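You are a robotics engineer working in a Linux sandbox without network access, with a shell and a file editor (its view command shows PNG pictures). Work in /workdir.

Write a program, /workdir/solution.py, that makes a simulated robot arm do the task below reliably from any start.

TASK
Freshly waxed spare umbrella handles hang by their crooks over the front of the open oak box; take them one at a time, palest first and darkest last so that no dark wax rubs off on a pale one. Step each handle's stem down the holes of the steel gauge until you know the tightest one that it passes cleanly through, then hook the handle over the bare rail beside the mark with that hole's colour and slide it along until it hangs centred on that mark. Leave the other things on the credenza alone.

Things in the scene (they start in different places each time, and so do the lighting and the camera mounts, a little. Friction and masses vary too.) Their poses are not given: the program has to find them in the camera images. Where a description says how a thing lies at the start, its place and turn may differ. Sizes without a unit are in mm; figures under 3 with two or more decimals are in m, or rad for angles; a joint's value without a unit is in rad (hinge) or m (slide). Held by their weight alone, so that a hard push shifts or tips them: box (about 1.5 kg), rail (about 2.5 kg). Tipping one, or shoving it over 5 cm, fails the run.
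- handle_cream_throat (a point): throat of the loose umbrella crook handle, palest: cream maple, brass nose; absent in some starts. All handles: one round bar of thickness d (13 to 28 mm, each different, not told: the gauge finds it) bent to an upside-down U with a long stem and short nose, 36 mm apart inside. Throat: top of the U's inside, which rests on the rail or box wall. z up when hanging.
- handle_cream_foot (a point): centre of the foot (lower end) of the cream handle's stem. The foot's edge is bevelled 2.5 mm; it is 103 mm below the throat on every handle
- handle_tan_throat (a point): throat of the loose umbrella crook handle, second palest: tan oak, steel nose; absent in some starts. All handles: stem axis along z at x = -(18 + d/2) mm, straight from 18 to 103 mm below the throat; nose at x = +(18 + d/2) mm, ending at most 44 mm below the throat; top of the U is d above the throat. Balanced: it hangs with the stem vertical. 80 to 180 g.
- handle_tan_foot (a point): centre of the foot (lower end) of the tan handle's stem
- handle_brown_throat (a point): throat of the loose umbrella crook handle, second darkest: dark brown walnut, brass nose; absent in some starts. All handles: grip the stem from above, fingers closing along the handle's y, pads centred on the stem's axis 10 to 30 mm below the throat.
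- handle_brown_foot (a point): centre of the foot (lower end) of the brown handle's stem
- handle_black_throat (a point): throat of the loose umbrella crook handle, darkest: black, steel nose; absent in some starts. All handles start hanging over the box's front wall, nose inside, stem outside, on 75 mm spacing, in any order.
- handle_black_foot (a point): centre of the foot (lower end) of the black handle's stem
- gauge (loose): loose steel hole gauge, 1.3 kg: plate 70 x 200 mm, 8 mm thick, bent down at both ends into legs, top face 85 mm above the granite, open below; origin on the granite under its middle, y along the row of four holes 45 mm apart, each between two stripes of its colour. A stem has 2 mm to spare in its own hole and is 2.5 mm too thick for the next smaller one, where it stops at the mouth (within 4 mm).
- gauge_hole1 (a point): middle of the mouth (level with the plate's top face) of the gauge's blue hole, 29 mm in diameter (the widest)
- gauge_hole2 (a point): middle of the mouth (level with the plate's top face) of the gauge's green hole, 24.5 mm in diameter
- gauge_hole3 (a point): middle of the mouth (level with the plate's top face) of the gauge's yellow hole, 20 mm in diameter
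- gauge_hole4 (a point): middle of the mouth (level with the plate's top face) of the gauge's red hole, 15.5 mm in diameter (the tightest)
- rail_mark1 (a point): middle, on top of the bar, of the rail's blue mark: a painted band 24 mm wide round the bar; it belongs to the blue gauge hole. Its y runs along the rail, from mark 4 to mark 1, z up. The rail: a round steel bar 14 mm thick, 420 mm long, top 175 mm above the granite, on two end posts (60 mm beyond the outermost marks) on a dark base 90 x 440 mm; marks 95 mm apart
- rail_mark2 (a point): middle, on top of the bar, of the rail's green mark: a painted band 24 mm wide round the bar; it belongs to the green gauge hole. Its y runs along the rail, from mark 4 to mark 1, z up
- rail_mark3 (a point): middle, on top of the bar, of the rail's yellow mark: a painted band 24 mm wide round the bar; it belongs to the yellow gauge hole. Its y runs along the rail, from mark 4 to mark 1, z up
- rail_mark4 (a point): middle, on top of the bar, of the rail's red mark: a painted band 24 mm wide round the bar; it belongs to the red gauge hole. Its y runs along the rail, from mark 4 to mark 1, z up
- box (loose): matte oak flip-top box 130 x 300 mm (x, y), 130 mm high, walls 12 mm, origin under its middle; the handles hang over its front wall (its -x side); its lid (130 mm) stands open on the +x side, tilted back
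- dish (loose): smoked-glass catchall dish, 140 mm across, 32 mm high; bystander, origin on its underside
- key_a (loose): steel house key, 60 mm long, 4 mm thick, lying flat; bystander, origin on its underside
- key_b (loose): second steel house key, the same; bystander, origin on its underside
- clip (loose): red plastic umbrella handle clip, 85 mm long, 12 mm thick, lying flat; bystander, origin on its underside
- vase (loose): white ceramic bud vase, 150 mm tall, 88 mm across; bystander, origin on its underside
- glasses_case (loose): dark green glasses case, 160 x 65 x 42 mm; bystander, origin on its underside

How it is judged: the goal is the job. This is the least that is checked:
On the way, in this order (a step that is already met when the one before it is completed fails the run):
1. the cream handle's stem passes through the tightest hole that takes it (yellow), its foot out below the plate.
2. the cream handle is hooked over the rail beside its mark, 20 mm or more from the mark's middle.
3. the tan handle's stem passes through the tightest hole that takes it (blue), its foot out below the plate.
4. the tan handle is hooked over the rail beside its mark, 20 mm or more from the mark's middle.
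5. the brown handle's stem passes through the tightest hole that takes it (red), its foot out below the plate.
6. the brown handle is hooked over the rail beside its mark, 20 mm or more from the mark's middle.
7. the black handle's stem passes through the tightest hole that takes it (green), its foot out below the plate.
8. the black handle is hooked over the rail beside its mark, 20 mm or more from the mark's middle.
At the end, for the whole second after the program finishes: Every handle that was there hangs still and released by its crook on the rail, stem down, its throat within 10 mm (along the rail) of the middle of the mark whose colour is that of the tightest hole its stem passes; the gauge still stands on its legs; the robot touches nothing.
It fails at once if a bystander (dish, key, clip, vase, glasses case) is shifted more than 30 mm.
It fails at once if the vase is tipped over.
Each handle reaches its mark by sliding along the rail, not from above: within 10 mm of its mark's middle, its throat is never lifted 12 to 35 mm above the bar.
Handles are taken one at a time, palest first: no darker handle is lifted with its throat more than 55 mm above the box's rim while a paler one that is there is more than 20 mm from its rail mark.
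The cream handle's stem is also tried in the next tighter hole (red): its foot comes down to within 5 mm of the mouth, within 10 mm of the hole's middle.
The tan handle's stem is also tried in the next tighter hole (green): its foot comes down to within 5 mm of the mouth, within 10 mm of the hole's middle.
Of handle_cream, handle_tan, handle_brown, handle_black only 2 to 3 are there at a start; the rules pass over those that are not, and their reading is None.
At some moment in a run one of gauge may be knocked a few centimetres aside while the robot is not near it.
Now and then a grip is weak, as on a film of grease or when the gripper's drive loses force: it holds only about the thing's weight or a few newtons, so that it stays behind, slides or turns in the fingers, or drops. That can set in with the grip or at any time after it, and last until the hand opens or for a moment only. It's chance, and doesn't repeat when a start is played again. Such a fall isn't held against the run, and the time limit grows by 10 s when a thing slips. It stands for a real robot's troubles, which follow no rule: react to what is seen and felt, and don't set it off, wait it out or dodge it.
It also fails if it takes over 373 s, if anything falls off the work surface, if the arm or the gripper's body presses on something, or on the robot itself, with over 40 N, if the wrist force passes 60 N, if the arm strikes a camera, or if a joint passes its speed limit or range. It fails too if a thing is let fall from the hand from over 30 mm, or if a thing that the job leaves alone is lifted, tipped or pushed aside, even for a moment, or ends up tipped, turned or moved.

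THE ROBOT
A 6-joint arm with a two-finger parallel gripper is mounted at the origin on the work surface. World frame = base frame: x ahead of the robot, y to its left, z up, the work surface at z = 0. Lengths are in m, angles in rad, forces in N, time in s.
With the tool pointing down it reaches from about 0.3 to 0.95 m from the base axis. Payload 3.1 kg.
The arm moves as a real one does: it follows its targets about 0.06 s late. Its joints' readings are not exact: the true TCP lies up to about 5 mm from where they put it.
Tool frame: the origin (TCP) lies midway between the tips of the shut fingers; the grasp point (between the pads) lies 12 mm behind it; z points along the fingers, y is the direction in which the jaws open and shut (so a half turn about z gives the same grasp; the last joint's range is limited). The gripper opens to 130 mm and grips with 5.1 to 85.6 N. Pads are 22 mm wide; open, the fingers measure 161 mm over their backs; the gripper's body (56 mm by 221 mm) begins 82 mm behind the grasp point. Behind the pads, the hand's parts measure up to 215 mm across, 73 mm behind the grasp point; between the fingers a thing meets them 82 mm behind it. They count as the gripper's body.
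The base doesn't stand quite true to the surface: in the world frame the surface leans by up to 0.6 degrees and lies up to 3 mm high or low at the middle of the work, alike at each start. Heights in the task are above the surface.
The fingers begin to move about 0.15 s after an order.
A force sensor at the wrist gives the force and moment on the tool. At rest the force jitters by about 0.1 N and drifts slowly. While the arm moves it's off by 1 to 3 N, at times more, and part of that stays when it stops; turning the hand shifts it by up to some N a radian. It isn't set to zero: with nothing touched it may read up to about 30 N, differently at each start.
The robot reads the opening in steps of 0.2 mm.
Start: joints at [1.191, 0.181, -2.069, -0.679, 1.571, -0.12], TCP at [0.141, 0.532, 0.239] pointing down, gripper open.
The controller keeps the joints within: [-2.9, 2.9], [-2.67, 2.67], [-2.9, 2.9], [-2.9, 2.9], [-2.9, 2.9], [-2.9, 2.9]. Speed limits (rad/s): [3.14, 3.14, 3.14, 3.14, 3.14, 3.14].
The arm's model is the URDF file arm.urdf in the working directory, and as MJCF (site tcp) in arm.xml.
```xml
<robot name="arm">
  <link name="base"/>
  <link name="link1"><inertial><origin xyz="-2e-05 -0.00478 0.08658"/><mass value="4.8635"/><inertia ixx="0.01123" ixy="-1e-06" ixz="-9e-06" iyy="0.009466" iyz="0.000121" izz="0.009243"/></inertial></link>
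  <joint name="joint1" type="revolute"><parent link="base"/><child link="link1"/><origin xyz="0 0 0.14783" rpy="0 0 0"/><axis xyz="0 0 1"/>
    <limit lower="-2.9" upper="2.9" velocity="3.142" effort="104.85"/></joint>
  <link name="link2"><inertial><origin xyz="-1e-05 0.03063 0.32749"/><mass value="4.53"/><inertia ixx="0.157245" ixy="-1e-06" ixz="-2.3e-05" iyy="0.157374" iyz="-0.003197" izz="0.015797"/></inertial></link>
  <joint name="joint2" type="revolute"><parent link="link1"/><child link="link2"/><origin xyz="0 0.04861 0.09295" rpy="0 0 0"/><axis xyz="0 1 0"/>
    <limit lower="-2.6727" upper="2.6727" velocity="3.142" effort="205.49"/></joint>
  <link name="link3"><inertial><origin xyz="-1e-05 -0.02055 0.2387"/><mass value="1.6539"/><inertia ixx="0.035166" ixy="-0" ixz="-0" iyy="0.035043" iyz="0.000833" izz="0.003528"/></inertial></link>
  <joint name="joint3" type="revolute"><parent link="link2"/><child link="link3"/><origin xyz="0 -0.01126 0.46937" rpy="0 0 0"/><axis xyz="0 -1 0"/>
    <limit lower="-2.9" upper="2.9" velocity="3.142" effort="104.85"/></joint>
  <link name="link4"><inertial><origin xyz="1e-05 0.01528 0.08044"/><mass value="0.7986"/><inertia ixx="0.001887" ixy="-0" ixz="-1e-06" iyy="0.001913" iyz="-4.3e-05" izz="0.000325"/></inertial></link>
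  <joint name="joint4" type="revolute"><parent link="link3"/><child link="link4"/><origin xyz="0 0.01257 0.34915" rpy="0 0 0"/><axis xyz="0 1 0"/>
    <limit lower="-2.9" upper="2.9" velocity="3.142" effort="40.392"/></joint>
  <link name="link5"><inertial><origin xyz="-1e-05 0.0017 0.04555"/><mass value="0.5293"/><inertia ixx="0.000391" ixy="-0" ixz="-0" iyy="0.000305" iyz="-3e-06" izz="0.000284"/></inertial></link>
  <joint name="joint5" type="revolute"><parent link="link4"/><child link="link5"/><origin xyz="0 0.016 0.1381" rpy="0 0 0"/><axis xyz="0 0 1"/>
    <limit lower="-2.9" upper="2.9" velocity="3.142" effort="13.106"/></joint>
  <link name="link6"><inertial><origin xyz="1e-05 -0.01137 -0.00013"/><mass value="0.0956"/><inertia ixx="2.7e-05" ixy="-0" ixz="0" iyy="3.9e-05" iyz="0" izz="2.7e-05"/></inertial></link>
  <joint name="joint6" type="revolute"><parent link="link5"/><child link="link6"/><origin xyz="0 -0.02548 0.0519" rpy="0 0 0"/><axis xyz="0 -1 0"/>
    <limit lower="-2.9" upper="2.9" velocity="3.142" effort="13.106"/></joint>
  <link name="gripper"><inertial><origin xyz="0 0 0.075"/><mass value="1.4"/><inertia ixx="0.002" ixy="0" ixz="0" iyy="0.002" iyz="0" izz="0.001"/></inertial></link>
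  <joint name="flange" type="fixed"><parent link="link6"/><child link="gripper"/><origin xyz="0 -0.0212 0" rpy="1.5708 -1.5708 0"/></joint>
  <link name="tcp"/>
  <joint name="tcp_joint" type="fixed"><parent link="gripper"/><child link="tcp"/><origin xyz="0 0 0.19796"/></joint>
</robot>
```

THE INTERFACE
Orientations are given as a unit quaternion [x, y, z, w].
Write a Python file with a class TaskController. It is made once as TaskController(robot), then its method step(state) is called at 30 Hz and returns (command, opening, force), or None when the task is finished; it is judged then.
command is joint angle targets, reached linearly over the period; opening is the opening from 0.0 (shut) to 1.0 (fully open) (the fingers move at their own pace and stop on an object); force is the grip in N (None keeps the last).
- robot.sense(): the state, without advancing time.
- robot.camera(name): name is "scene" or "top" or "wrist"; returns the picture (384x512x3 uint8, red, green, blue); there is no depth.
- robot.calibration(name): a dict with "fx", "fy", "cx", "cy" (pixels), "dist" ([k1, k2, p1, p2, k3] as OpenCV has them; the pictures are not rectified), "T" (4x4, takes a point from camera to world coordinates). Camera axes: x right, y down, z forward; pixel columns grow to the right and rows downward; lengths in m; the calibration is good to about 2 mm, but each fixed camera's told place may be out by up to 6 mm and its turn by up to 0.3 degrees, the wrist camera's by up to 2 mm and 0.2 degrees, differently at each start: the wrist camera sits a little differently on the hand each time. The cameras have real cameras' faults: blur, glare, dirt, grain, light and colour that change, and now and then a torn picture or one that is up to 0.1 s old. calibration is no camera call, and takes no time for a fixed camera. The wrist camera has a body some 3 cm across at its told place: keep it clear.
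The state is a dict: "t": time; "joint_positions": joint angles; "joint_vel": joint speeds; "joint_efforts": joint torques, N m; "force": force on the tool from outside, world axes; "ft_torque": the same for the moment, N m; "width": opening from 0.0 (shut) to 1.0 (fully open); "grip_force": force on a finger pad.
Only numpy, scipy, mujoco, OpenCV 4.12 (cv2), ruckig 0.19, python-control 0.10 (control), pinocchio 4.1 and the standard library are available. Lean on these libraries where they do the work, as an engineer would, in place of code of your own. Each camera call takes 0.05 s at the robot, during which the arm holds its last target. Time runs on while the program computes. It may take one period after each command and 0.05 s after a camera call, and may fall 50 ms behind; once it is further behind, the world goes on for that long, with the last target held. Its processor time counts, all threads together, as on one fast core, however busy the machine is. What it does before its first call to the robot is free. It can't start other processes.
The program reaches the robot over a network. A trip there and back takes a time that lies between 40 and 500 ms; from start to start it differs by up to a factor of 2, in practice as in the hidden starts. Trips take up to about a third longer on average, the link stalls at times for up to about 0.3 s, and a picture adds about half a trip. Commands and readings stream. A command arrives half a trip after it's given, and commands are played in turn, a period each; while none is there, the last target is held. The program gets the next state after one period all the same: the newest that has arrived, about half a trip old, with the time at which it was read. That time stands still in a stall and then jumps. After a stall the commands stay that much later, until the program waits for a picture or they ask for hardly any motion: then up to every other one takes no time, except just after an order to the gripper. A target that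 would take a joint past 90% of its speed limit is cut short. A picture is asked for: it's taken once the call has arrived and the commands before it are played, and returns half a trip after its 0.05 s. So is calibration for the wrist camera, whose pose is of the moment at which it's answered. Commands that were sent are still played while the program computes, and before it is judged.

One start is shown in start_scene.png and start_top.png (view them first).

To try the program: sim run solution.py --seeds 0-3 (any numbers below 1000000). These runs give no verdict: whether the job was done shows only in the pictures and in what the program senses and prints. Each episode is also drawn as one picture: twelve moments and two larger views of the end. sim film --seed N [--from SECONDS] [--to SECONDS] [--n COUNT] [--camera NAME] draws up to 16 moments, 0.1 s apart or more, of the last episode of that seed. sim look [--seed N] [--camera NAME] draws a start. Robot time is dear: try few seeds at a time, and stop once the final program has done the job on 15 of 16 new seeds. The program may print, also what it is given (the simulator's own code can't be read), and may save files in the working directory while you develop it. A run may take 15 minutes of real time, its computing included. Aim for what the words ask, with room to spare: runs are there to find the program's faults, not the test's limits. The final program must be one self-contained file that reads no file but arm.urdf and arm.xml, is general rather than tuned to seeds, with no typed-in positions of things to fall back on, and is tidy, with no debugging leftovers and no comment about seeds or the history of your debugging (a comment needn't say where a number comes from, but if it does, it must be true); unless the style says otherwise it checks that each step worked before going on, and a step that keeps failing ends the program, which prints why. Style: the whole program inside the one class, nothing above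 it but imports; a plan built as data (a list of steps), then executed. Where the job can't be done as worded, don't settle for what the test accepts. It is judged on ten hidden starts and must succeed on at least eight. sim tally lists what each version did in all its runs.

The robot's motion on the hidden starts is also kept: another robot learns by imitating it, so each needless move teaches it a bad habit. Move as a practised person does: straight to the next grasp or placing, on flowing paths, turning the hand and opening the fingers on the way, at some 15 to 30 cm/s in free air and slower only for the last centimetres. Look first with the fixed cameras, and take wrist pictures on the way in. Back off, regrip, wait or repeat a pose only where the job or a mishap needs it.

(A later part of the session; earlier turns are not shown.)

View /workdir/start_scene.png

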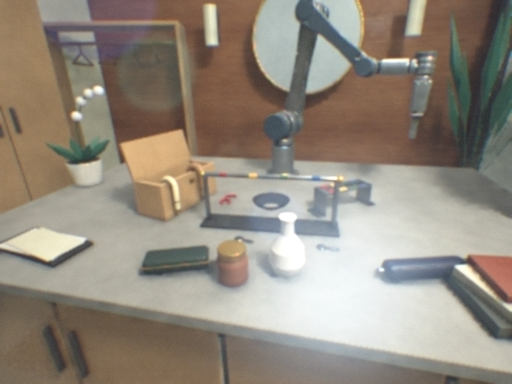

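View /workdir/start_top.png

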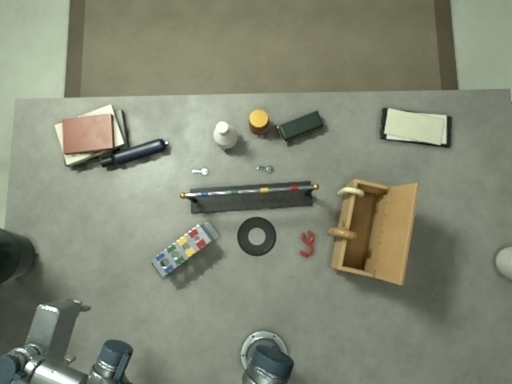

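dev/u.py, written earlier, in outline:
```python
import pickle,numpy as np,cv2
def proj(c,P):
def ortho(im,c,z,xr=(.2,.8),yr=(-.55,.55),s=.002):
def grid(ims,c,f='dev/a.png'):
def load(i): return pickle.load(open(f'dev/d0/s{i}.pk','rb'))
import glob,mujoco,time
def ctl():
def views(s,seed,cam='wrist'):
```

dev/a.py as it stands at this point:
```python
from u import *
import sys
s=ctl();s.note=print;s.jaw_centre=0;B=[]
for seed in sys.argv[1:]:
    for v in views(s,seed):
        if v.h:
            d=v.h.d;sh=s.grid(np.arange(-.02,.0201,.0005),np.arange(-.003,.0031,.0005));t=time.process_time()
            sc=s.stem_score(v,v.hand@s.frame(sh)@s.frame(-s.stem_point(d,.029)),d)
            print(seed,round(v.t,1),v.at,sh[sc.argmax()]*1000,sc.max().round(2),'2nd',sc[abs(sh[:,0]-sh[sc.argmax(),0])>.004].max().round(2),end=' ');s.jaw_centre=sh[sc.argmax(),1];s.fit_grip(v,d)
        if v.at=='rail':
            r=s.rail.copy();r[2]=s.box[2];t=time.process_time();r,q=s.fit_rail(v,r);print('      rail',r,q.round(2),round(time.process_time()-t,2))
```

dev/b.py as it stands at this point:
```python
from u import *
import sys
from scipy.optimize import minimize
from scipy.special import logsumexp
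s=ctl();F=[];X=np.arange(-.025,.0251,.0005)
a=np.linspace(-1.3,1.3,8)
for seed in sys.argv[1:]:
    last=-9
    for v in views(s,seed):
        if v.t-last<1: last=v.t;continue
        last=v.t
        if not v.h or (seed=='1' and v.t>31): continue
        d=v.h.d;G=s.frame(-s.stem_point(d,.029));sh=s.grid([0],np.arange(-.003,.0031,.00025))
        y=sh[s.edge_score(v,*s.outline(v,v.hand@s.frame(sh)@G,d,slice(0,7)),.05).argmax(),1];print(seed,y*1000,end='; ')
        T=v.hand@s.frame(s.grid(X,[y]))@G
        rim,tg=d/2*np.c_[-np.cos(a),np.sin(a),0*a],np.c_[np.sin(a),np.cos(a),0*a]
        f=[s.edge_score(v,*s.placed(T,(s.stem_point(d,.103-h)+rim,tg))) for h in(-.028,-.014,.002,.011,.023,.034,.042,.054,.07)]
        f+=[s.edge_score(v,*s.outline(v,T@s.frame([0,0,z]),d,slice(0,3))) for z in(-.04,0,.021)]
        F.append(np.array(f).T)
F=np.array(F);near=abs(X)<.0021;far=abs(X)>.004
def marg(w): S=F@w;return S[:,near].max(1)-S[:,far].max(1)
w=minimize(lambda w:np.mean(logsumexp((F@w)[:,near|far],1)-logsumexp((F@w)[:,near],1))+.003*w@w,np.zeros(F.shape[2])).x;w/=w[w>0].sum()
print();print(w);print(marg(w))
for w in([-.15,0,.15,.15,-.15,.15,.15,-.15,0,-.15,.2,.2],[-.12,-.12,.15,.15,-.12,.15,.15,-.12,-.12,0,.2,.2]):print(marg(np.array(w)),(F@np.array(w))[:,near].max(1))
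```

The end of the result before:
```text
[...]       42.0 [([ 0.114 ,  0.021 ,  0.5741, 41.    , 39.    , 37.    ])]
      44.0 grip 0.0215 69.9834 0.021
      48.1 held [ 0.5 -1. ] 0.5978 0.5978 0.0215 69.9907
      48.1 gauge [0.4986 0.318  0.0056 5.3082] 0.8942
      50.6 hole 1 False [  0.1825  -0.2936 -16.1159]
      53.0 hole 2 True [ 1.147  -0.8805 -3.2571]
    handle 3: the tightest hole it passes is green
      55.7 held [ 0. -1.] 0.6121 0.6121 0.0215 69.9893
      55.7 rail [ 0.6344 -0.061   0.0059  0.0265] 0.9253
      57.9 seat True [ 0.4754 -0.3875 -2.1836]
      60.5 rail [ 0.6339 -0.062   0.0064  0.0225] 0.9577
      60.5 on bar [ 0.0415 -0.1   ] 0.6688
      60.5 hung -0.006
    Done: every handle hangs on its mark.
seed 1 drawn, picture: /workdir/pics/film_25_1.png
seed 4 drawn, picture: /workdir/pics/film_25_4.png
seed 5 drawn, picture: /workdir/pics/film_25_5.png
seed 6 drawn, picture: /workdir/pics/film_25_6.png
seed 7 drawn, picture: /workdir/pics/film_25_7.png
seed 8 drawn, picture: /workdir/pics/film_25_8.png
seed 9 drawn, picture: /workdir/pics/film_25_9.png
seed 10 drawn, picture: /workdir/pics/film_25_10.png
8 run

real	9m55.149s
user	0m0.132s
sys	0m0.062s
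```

```bash
cd /workdir; sim film --seed 1 --from 40.9 --to 42.45 --n 16 --camera wrist; cat > dev/a.py <<'E'
from u import *
import sys,matplotlib.pyplot as plt
s=ctl();A=[];S=sys.argv[1:];f,ax=plt.subplots(len(S),1,figsize=(20,3*len(S)),squeeze=False)
for seed,a in zip(S,ax[:,0]):
    for v in views(s,seed):
        if v.h:
            d=v.h.d;T=v.hand@s.frame(-s.stem_point(d,.029));b=np.linspace(-1.3,1.3,7)
            A.append(cv2.putText(zoom(v,2,220,135,315,260,s,s.apply(T,s.stem_point(d,.1005)+d/2*np.c_[-np.cos(b),np.sin(b),0*b])),f'{seed} {v.t:.1f}',(3,15),0,.55,(0,255,0),2))
    L=s.L;a.plot(L[:,0],L[:,1:4]-L[0,1:4],lw=.7);a.plot(L[:,0],L[:,8]/5,'k',L[:,0],L[:,17]*50-20,'m');a.set_ylim(-16,22);a.set_title(seed);a.grid()
grid(A,10);plt.tight_layout();plt.savefig('dev/b.png')
E
cp dev/a.py dev/held.py; python dev/a.py 4 6 7 8 9; cp $(ls -t pics/*|head -1) dev/c.png
```

View /workdir/dev/a.png

View /workdir/dev/b.png

View /workdir/dev/c.png

```text
picture: /workdir/pics/part_0_1.png
```

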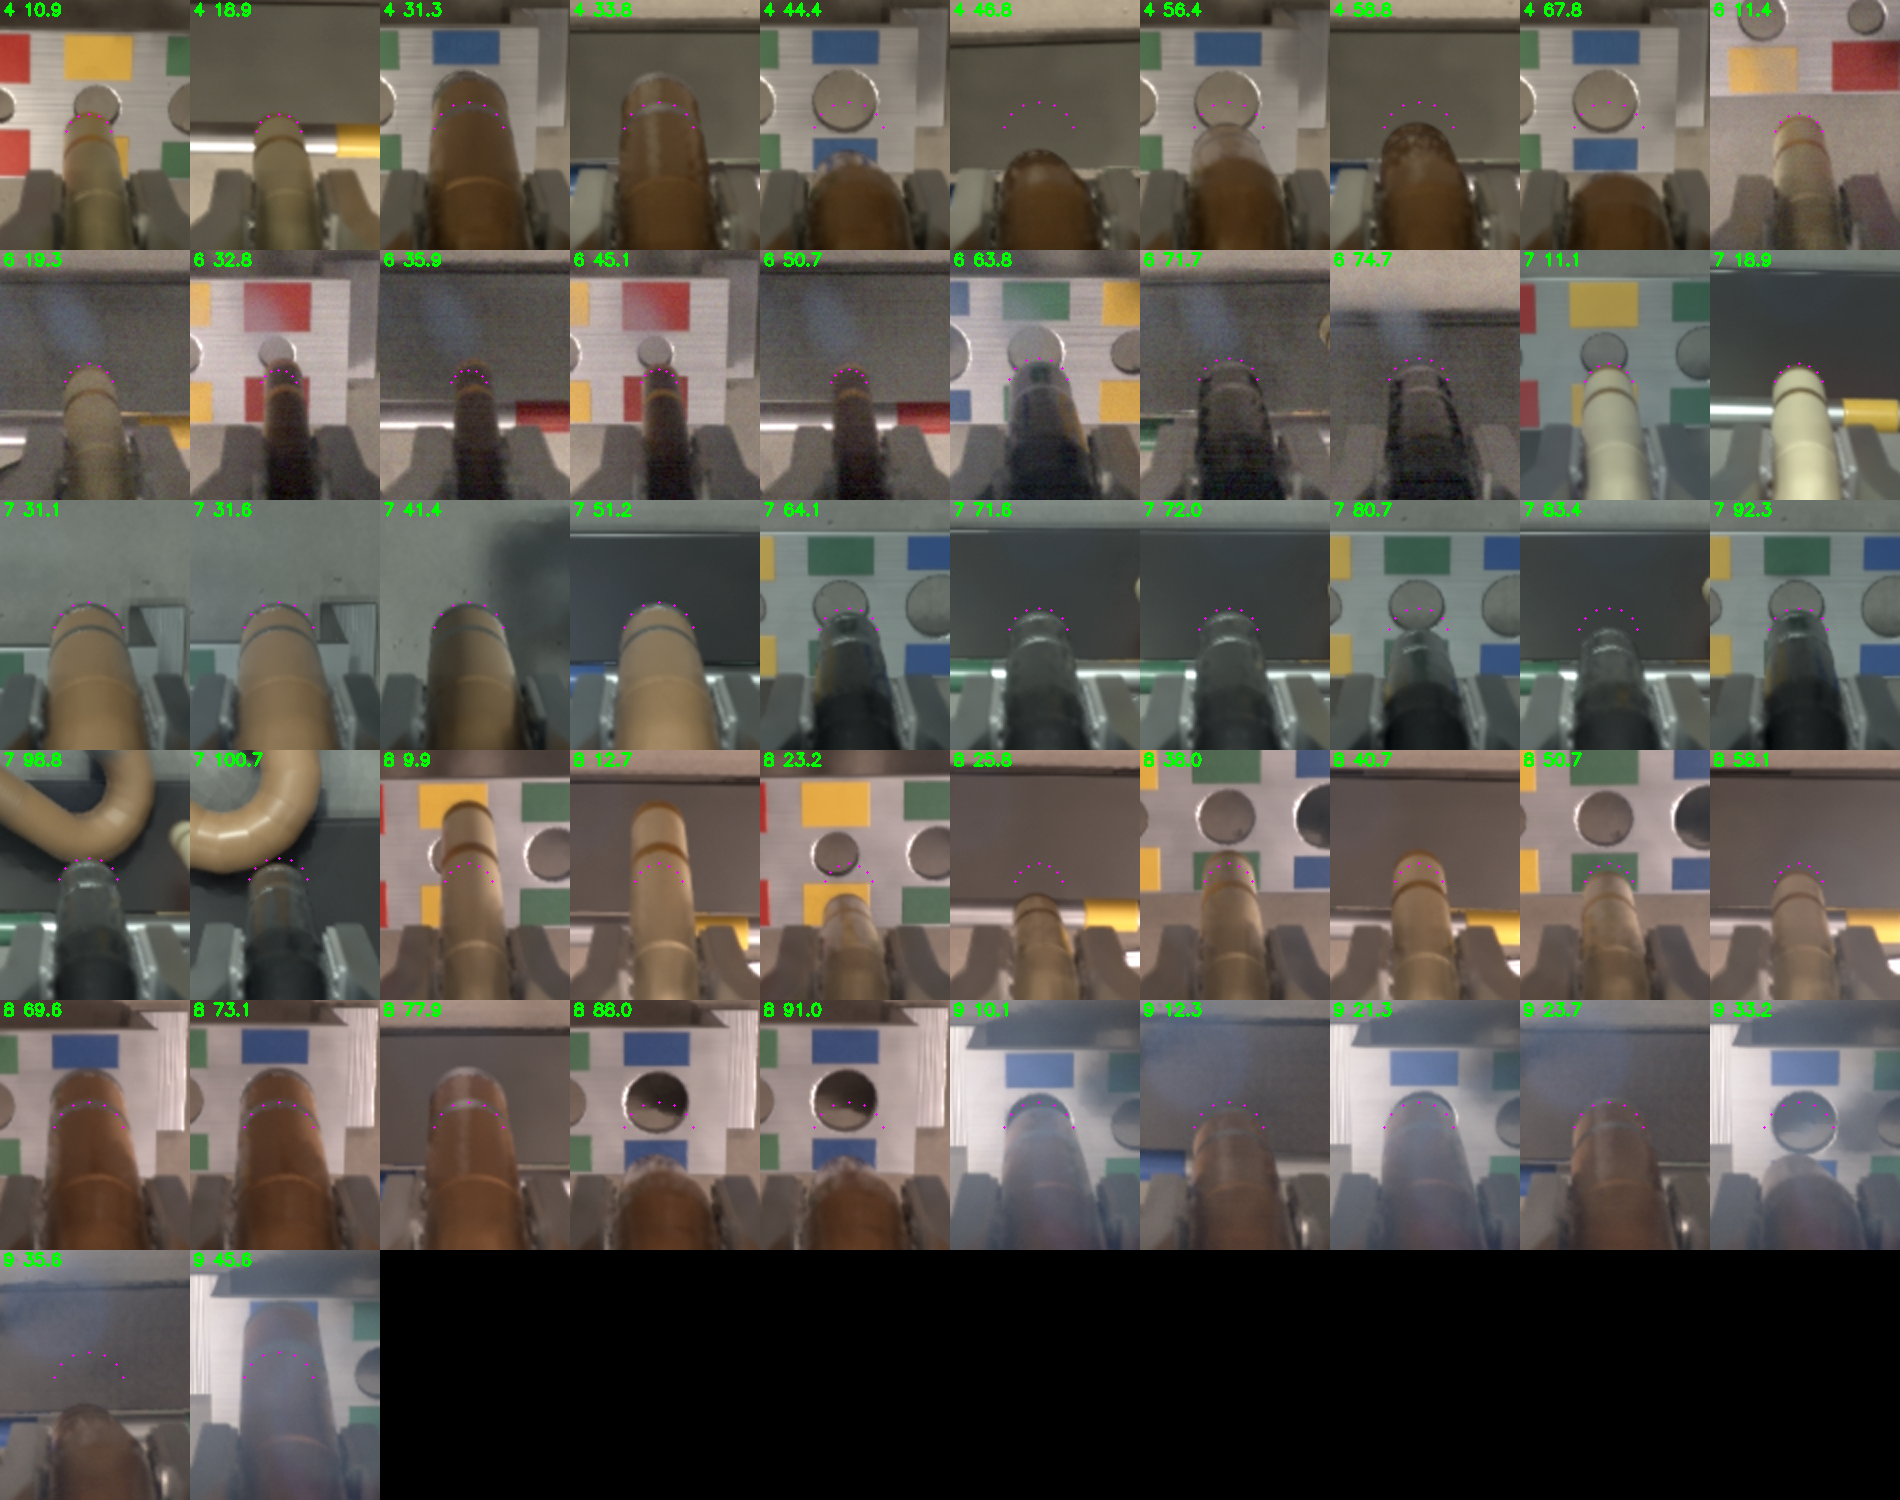

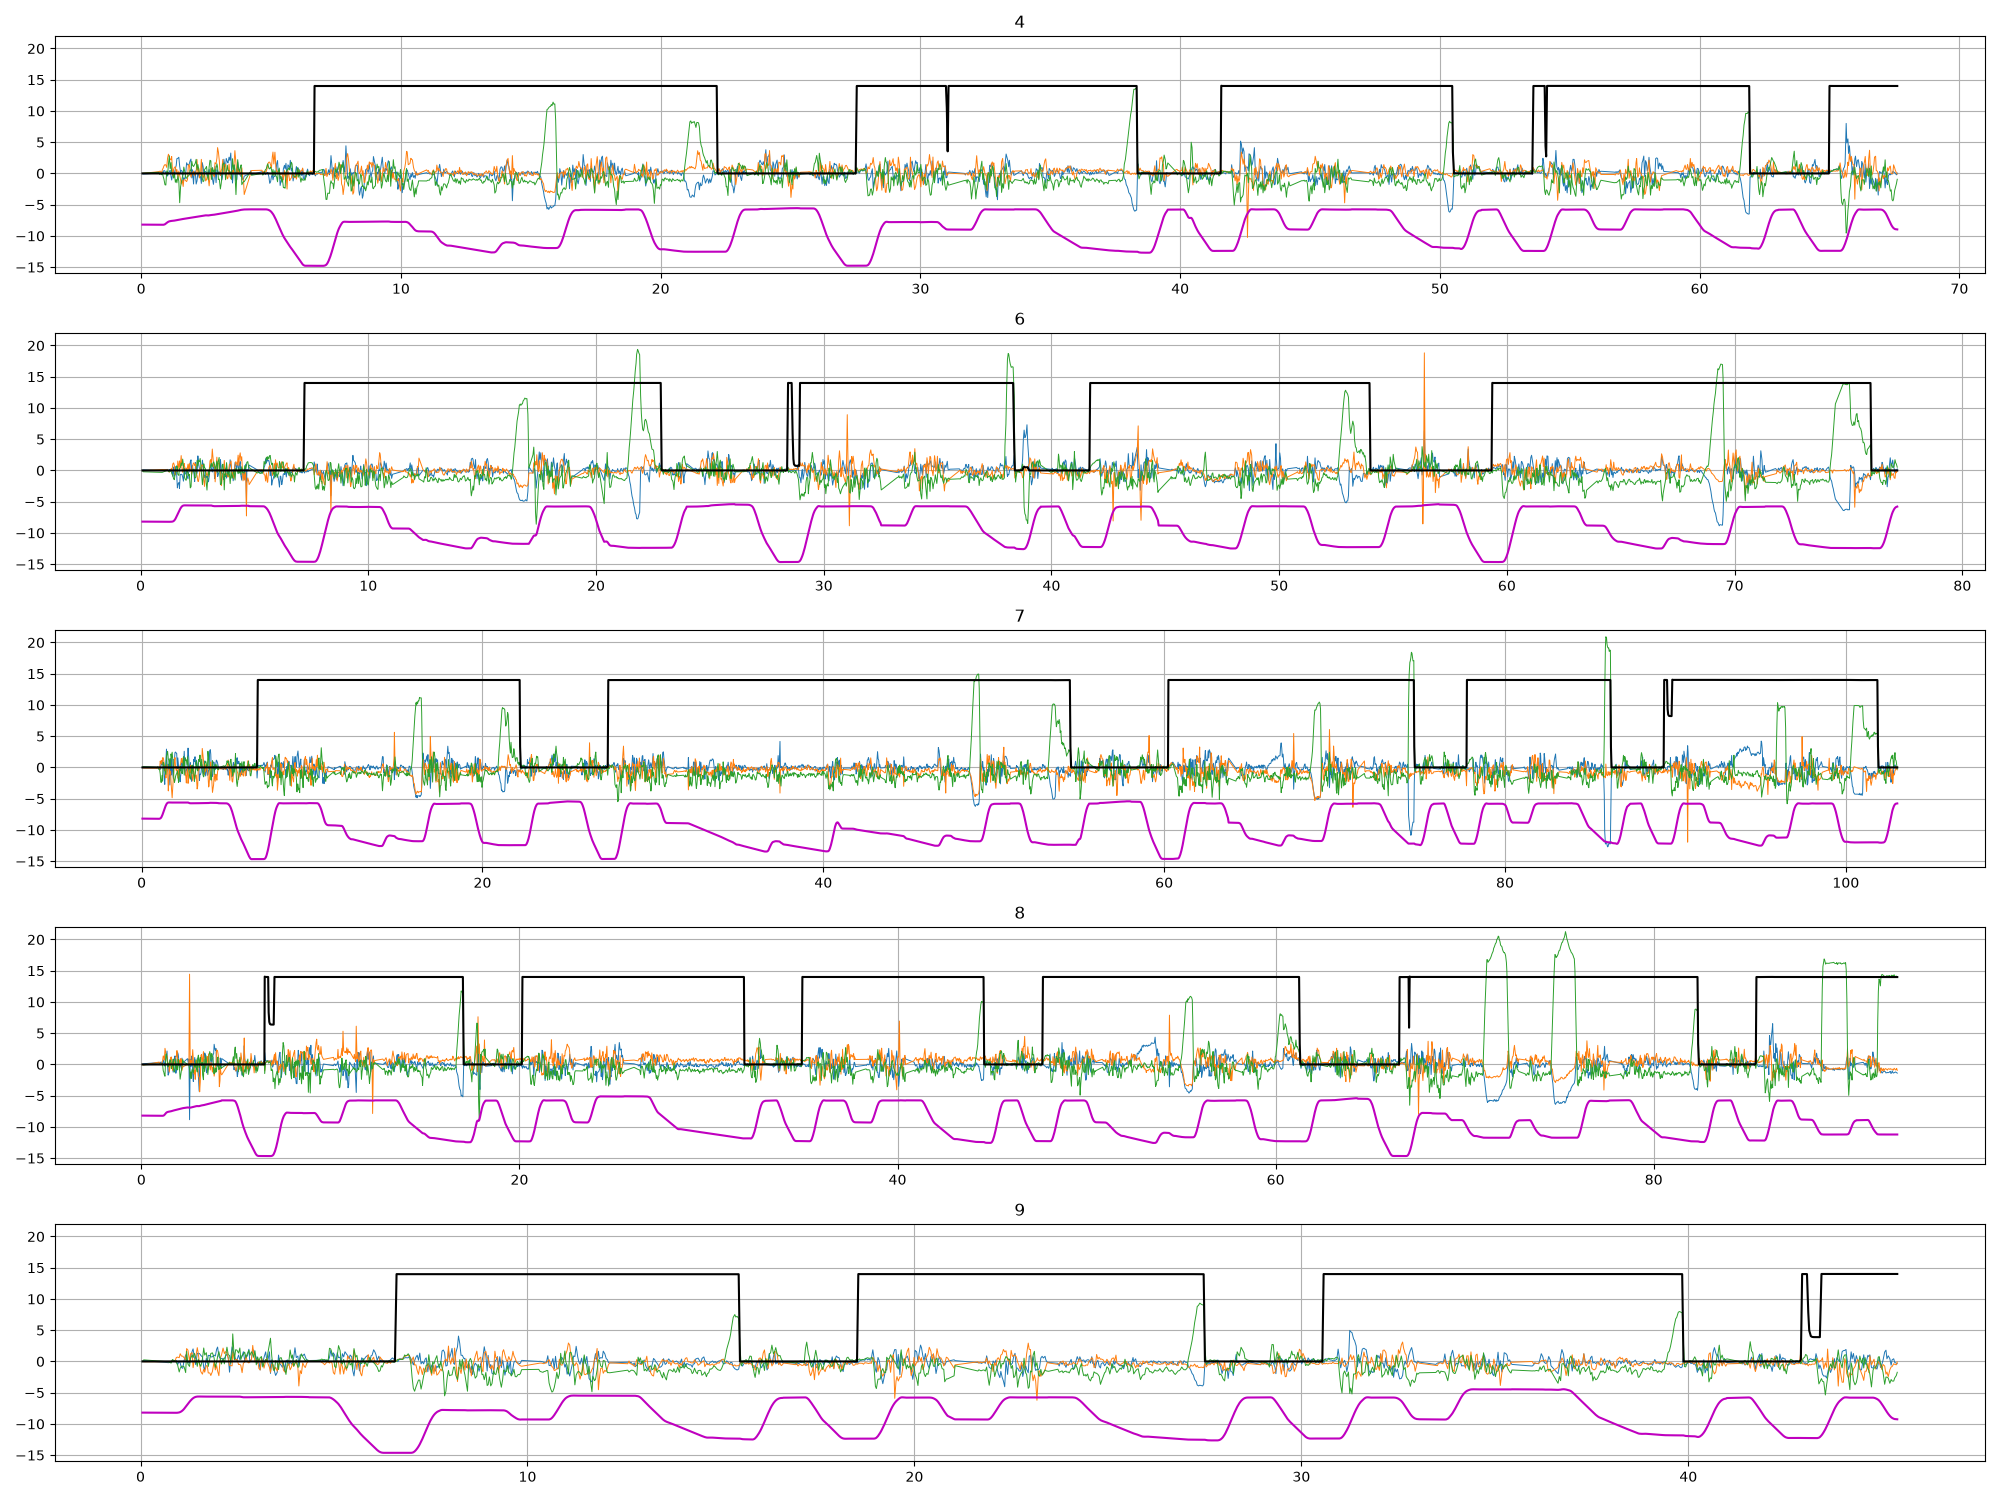

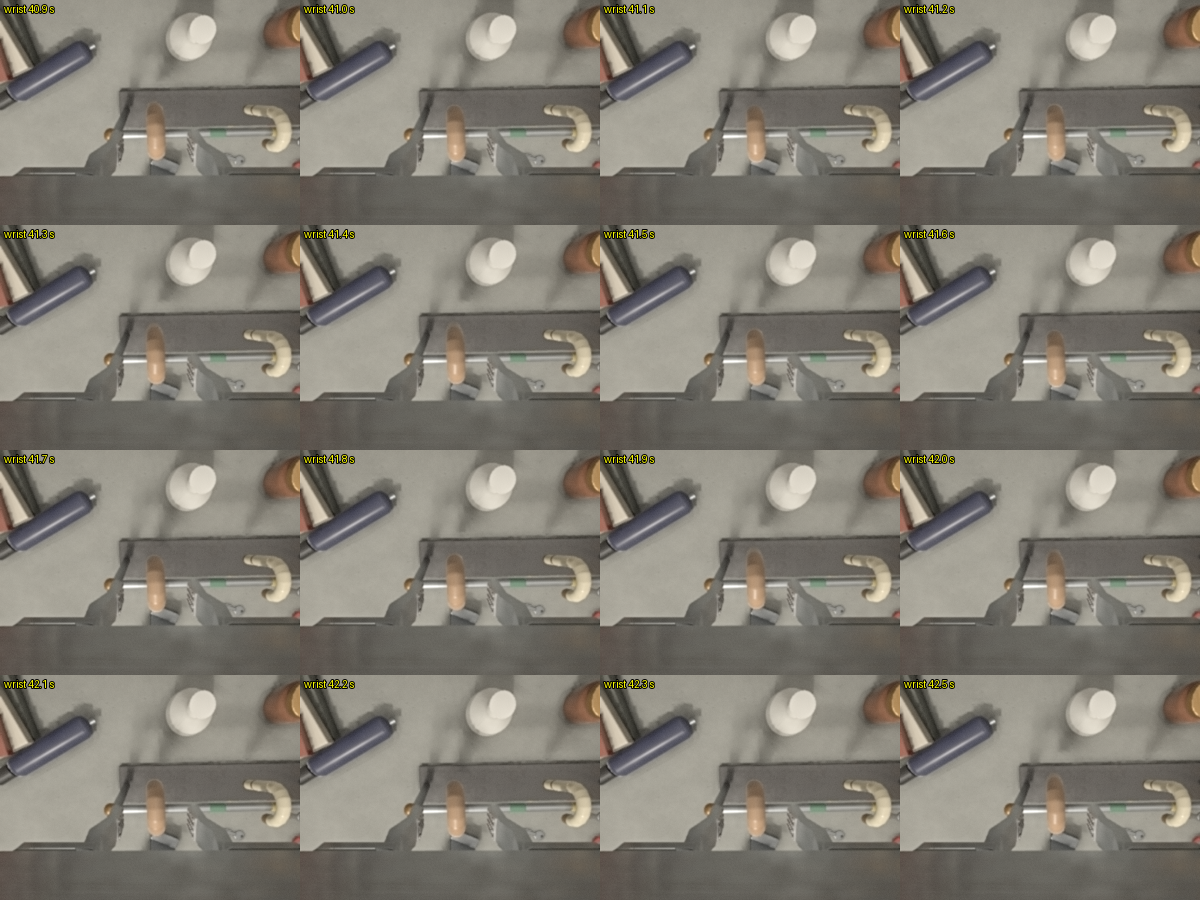

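```bash
cd /workdir; cat > dev/a.py <<'E'
from u import *
import sys,matplotlib.pyplot as plt
s=ctl();f,ax=plt.subplots(8,1,figsize=(20,17))
for seed,a in zip((0,1,4,5,6,7,8,10),ax):
    for v in views(s,seed):
        if v.at=='rail':
            r=s.rail.copy();r[2]=s.box[2];r,q=s.fit_rail(v,r)
            P=s.grid(np.arange(-.02,.02,.00025)+.000125,np.arange(-.18,.18,.00025),[.168]).reshape(160,-1,3)
            im=s.sample(v.rgb,s.project(v,s.apply(s.frame(r),P)));a.imshow((im/im.max())**.6,extent=(-180,180,-20,20),origin='lower')
            for y in(-7.35,7.35):a.plot(np.arange(-180,180,6),[y]*60,'m.',ms=2)
            a.set_ylabel(seed);break
plt.tight_layout();plt.savefig('dev/a.png')
E
python dev/a.py
```

View /workdir/dev/a.png

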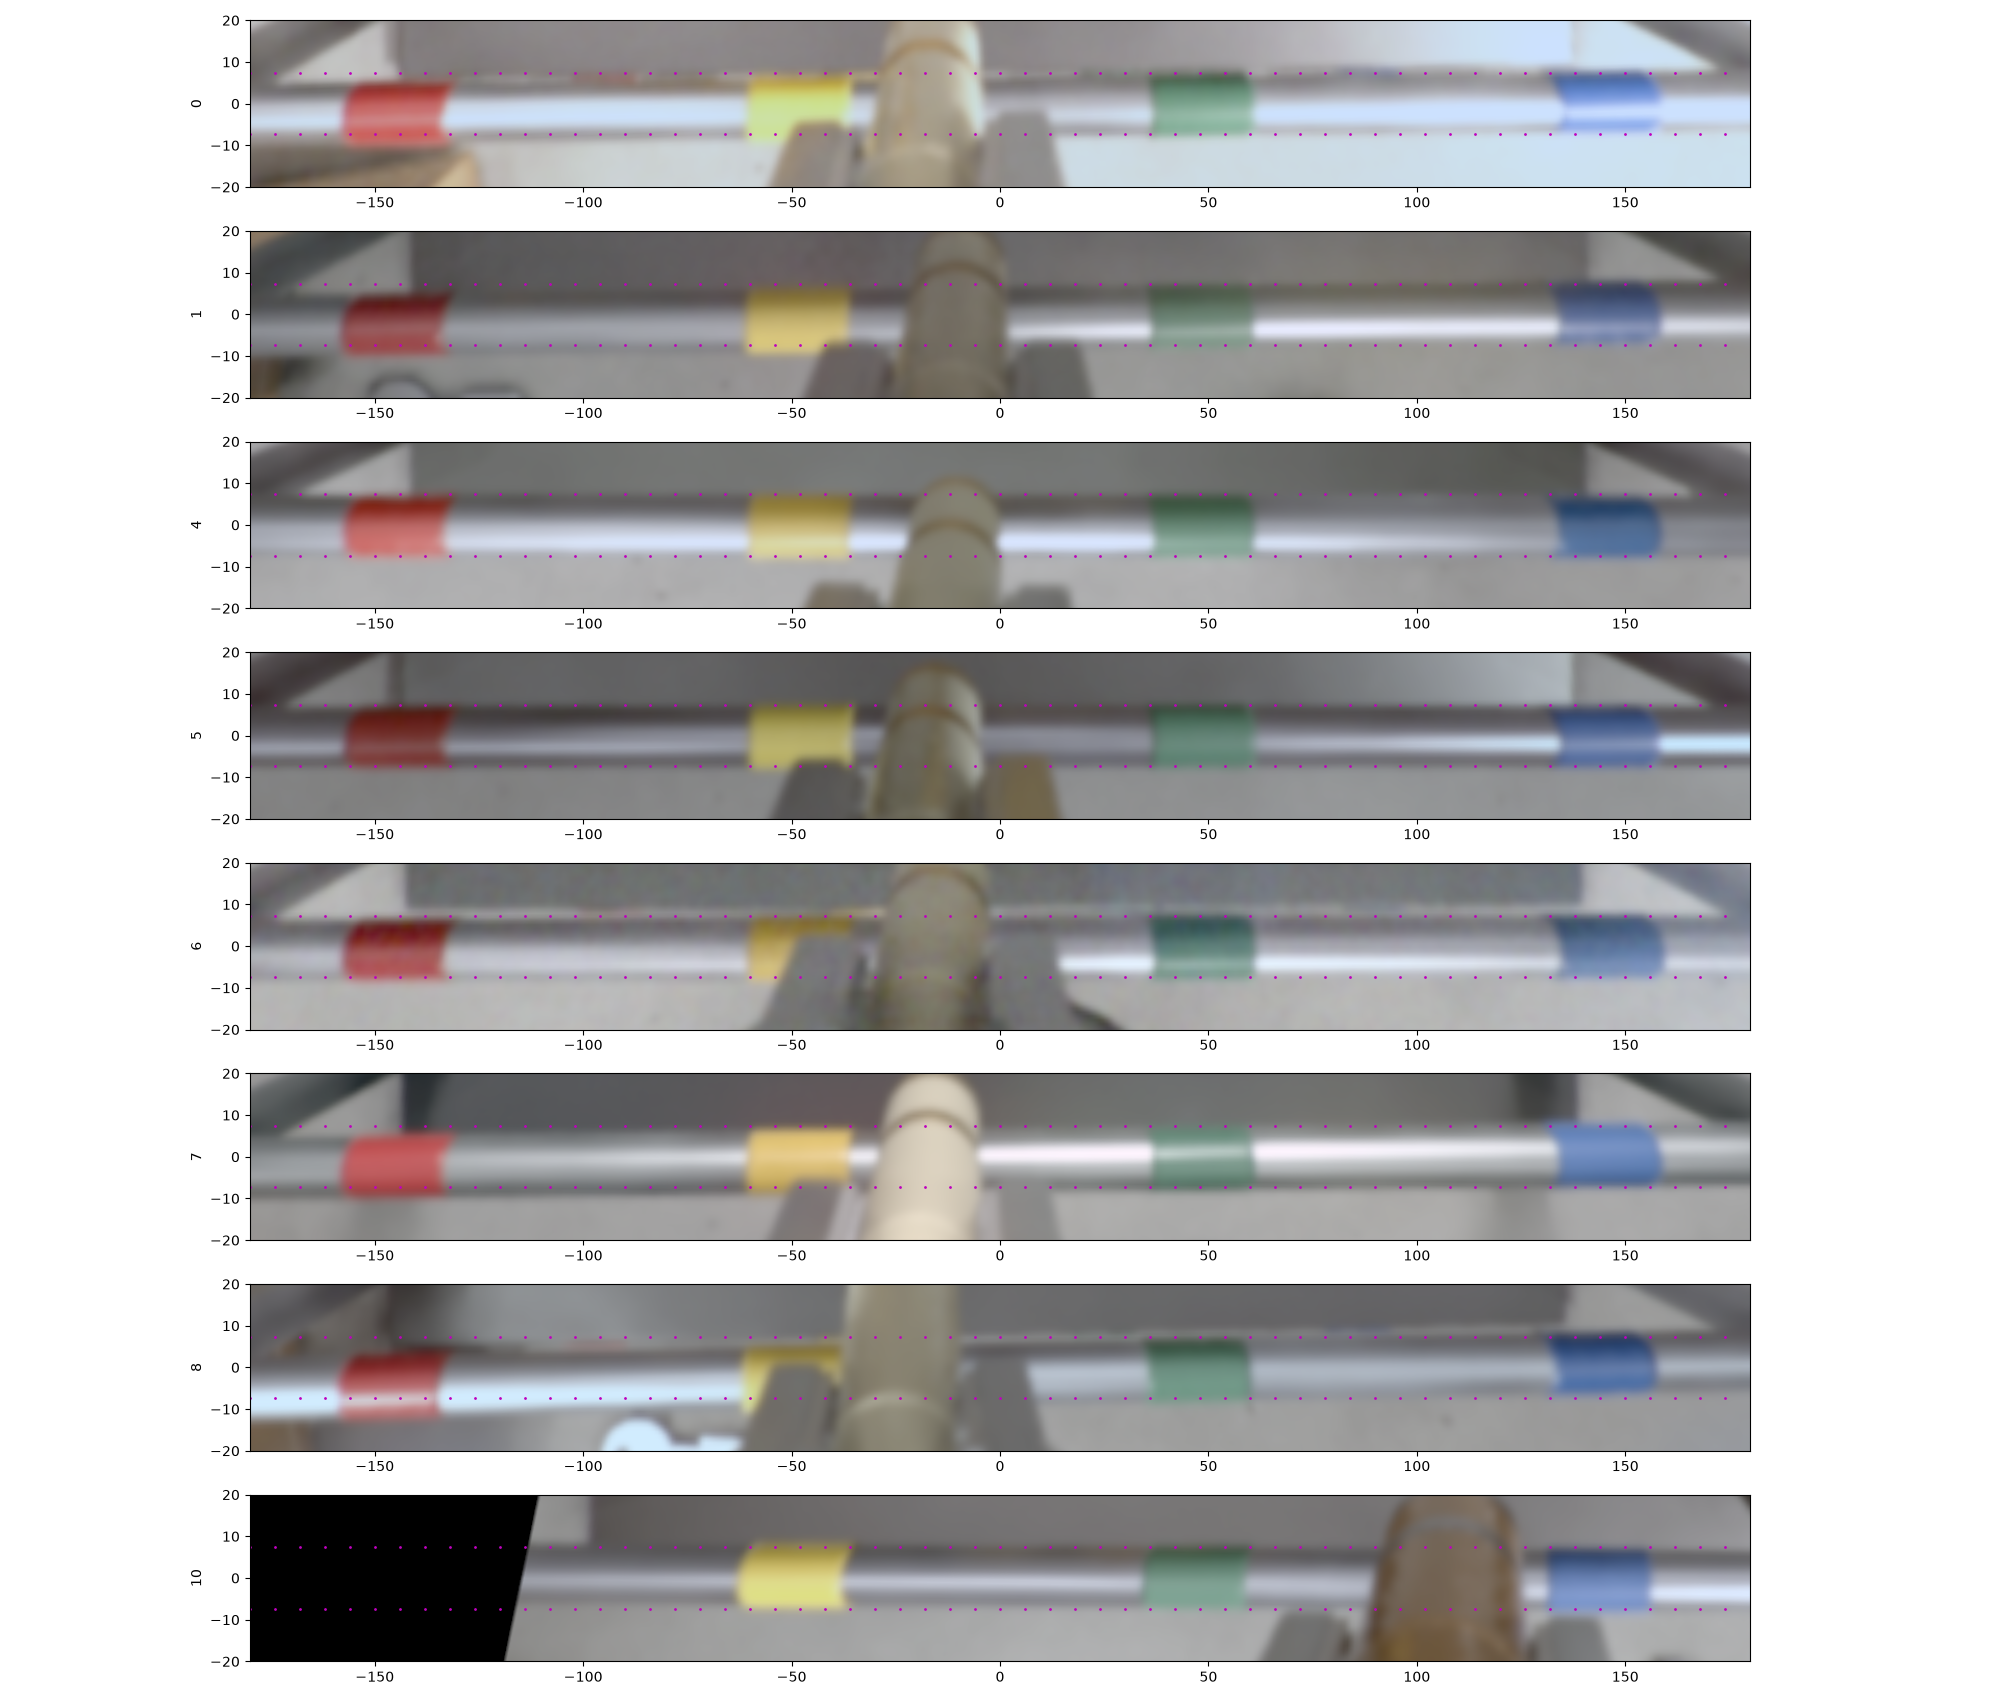

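```bash
cd /workdir; cat > dev/b.py <<'E'
from u import *
import sys
from scipy.optimize import minimize
from scipy.special import logsumexp
s=ctl();F=[];X=np.arange(-.2,.6,.005);Y=[];N=[];P=[]
lab={4:[(30,35,.16),(44,47,None),(56,59,-.1),(60,70,None)],6:[(32,36,.04),(45,51,.02)],7:[(80,84,-.1),(90,110,None)],8:[(9,13,.28),(23,26,-.14),(37,41,.07),(50,59,-.03),(69,78,.155),(87,92,None)],9:[(33,36,None),(45,46,.29)]}
a=np.linspace(-1.2,1.2,9);HS=(-.028,-.014,.002,.011,.023,.034,.042,.054,.07,.085)
for seed in range(11):
    last=-9
    for v in views(s,seed):
        if v.t-last<1: last=v.t;continue
        last=v.t;th=0
        for t0,t1,x in lab.get(seed,[]):
            if t0<v.t<t1: th=x
        if not v.h or th is None: continue
        d=v.h.d;G=lambda X,y:v.hand@s.frame(s.grid([0],y,[.012],[0],X))@s.frame(-s.stem_point(d,.017))
        ys=np.arange(-.003,.0031,.00025);y=ys[s.stem_score(v,G([th],ys),d).argmax()]
        T=G(X,[y]);rim,tg=d/2*np.c_[-np.cos(a),np.sin(a),0*a],np.c_[np.sin(a),np.cos(a),0*a]
        f=[s.edge_score(v,*s.placed(T,(s.stem_point(d,.103-h)+rim,tg))) for h in HS]
        f+=[s.edge_score(v,*s.outline(v,T@s.frame([0,0,z]),d,slice(0,3))) for z in(-.04,0,.021,.042)]
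        F.append(np.array(f).T);Y.append(th);N.append((seed,round(v.t,1),v.at,th))
        if th>.1:P.append([s.edge_score(v,*s.placed(G([th],[y]),(s.stem_point(d,.103-h)+rim,tg)))[0] for h in np.arange(0,.1,.002)])
print(np.c_[np.arange(0,100,2),np.mean(P,0)*100].round().astype(int).T)
F=np.array(F);E=abs(X-np.array(Y)[:,None]);near=np.where(E<.031,0,-99);far=np.where(E>.06,0,-99)
def marg(w): S=F@w;return (S+near).max(1)-(S+far).max(1)
w=minimize(lambda w:np.mean(logsumexp(F@w+np.maximum(near,far),1)-logsumexp(F@w+near,1))+.002*w@w,np.zeros(F.shape[2])).x;w/=w[w>0].sum()
print(w)
for w in(w,np.array([-.07,-.07,.2,.1,-.07,.15,.15,0,0,.1,0,.1,.1,.1])):
    m=marg(w);print(np.median(m),[(N[i],m[i].round(2)) for i in np.argsort(m)[:7]],np.sort((F@w+near).max(1))[:5])
E
python dev/b.py
```

```text
[[  0   2   4   6   8  10  12  14  16  18  20  22  24  26  28  30  32  34  36  38  40  42  44  46  48  50  52  54  56  58  60  62  64  66  68  70  72  74  76  78  80
   82  84  86  88  90  92  94  96  98]
 [ 50  50  51  51  44  36  29  21  14   8   4   5   8  19  29  35  39  41  46  43  35  28  18   9   6   6   8   9  10  13  13  13  14  11  10  10   6   8   5   5  18
   31  19  26   4 -11 -15 -14 -14 -13]]
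[-0.035   0.01    0.2291  0.0743 -0.017   0.2114  0.1467 -0.0597  0.0551  0.013   0.0184  0.114   0.1013  0.0267]
0.13330406158595143 [((9, 21.3, 'gauge', 0), np.float64(-0.02)), ((8, 12.7, 'rail', 0.28), np.float64(-0.0)), ((9, 23.7, 'rail', 0), np.float64(0.02)), ((0, 28.1, 'gauge', 0), np.float64(0.03)), ((1, 9.6, 'gauge', 0), np.float64(0.03)), ((7, 71.6, 'rail', 0), np.float64(0.03)), ((3, 29.3, 'gauge', 0), np.float64(0.03))] [0.1917 0.2675 0.3117 0.3232 0.3255]
0.13674104385071068 [((9, 21.3, 'gauge', 0), np.float64(-0.08)), ((8, 12.7, 'rail', 0.28), np.float64(-0.02)), ((7, 71.6, 'rail', 0), np.float64(-0.0)), ((0, 28.1, 'gauge', 0), np.float64(0.01)), ((8, 23.2, 'gauge', -0.14), np.float64(0.01)), ((8, 50.7, 'gauge', -0.03), np.float64(0.02)), ((9, 10.1, 'gauge', 0), np.float64(0.02))] [0.1842 0.2626 0.2746 0.3313 0.3373]
```

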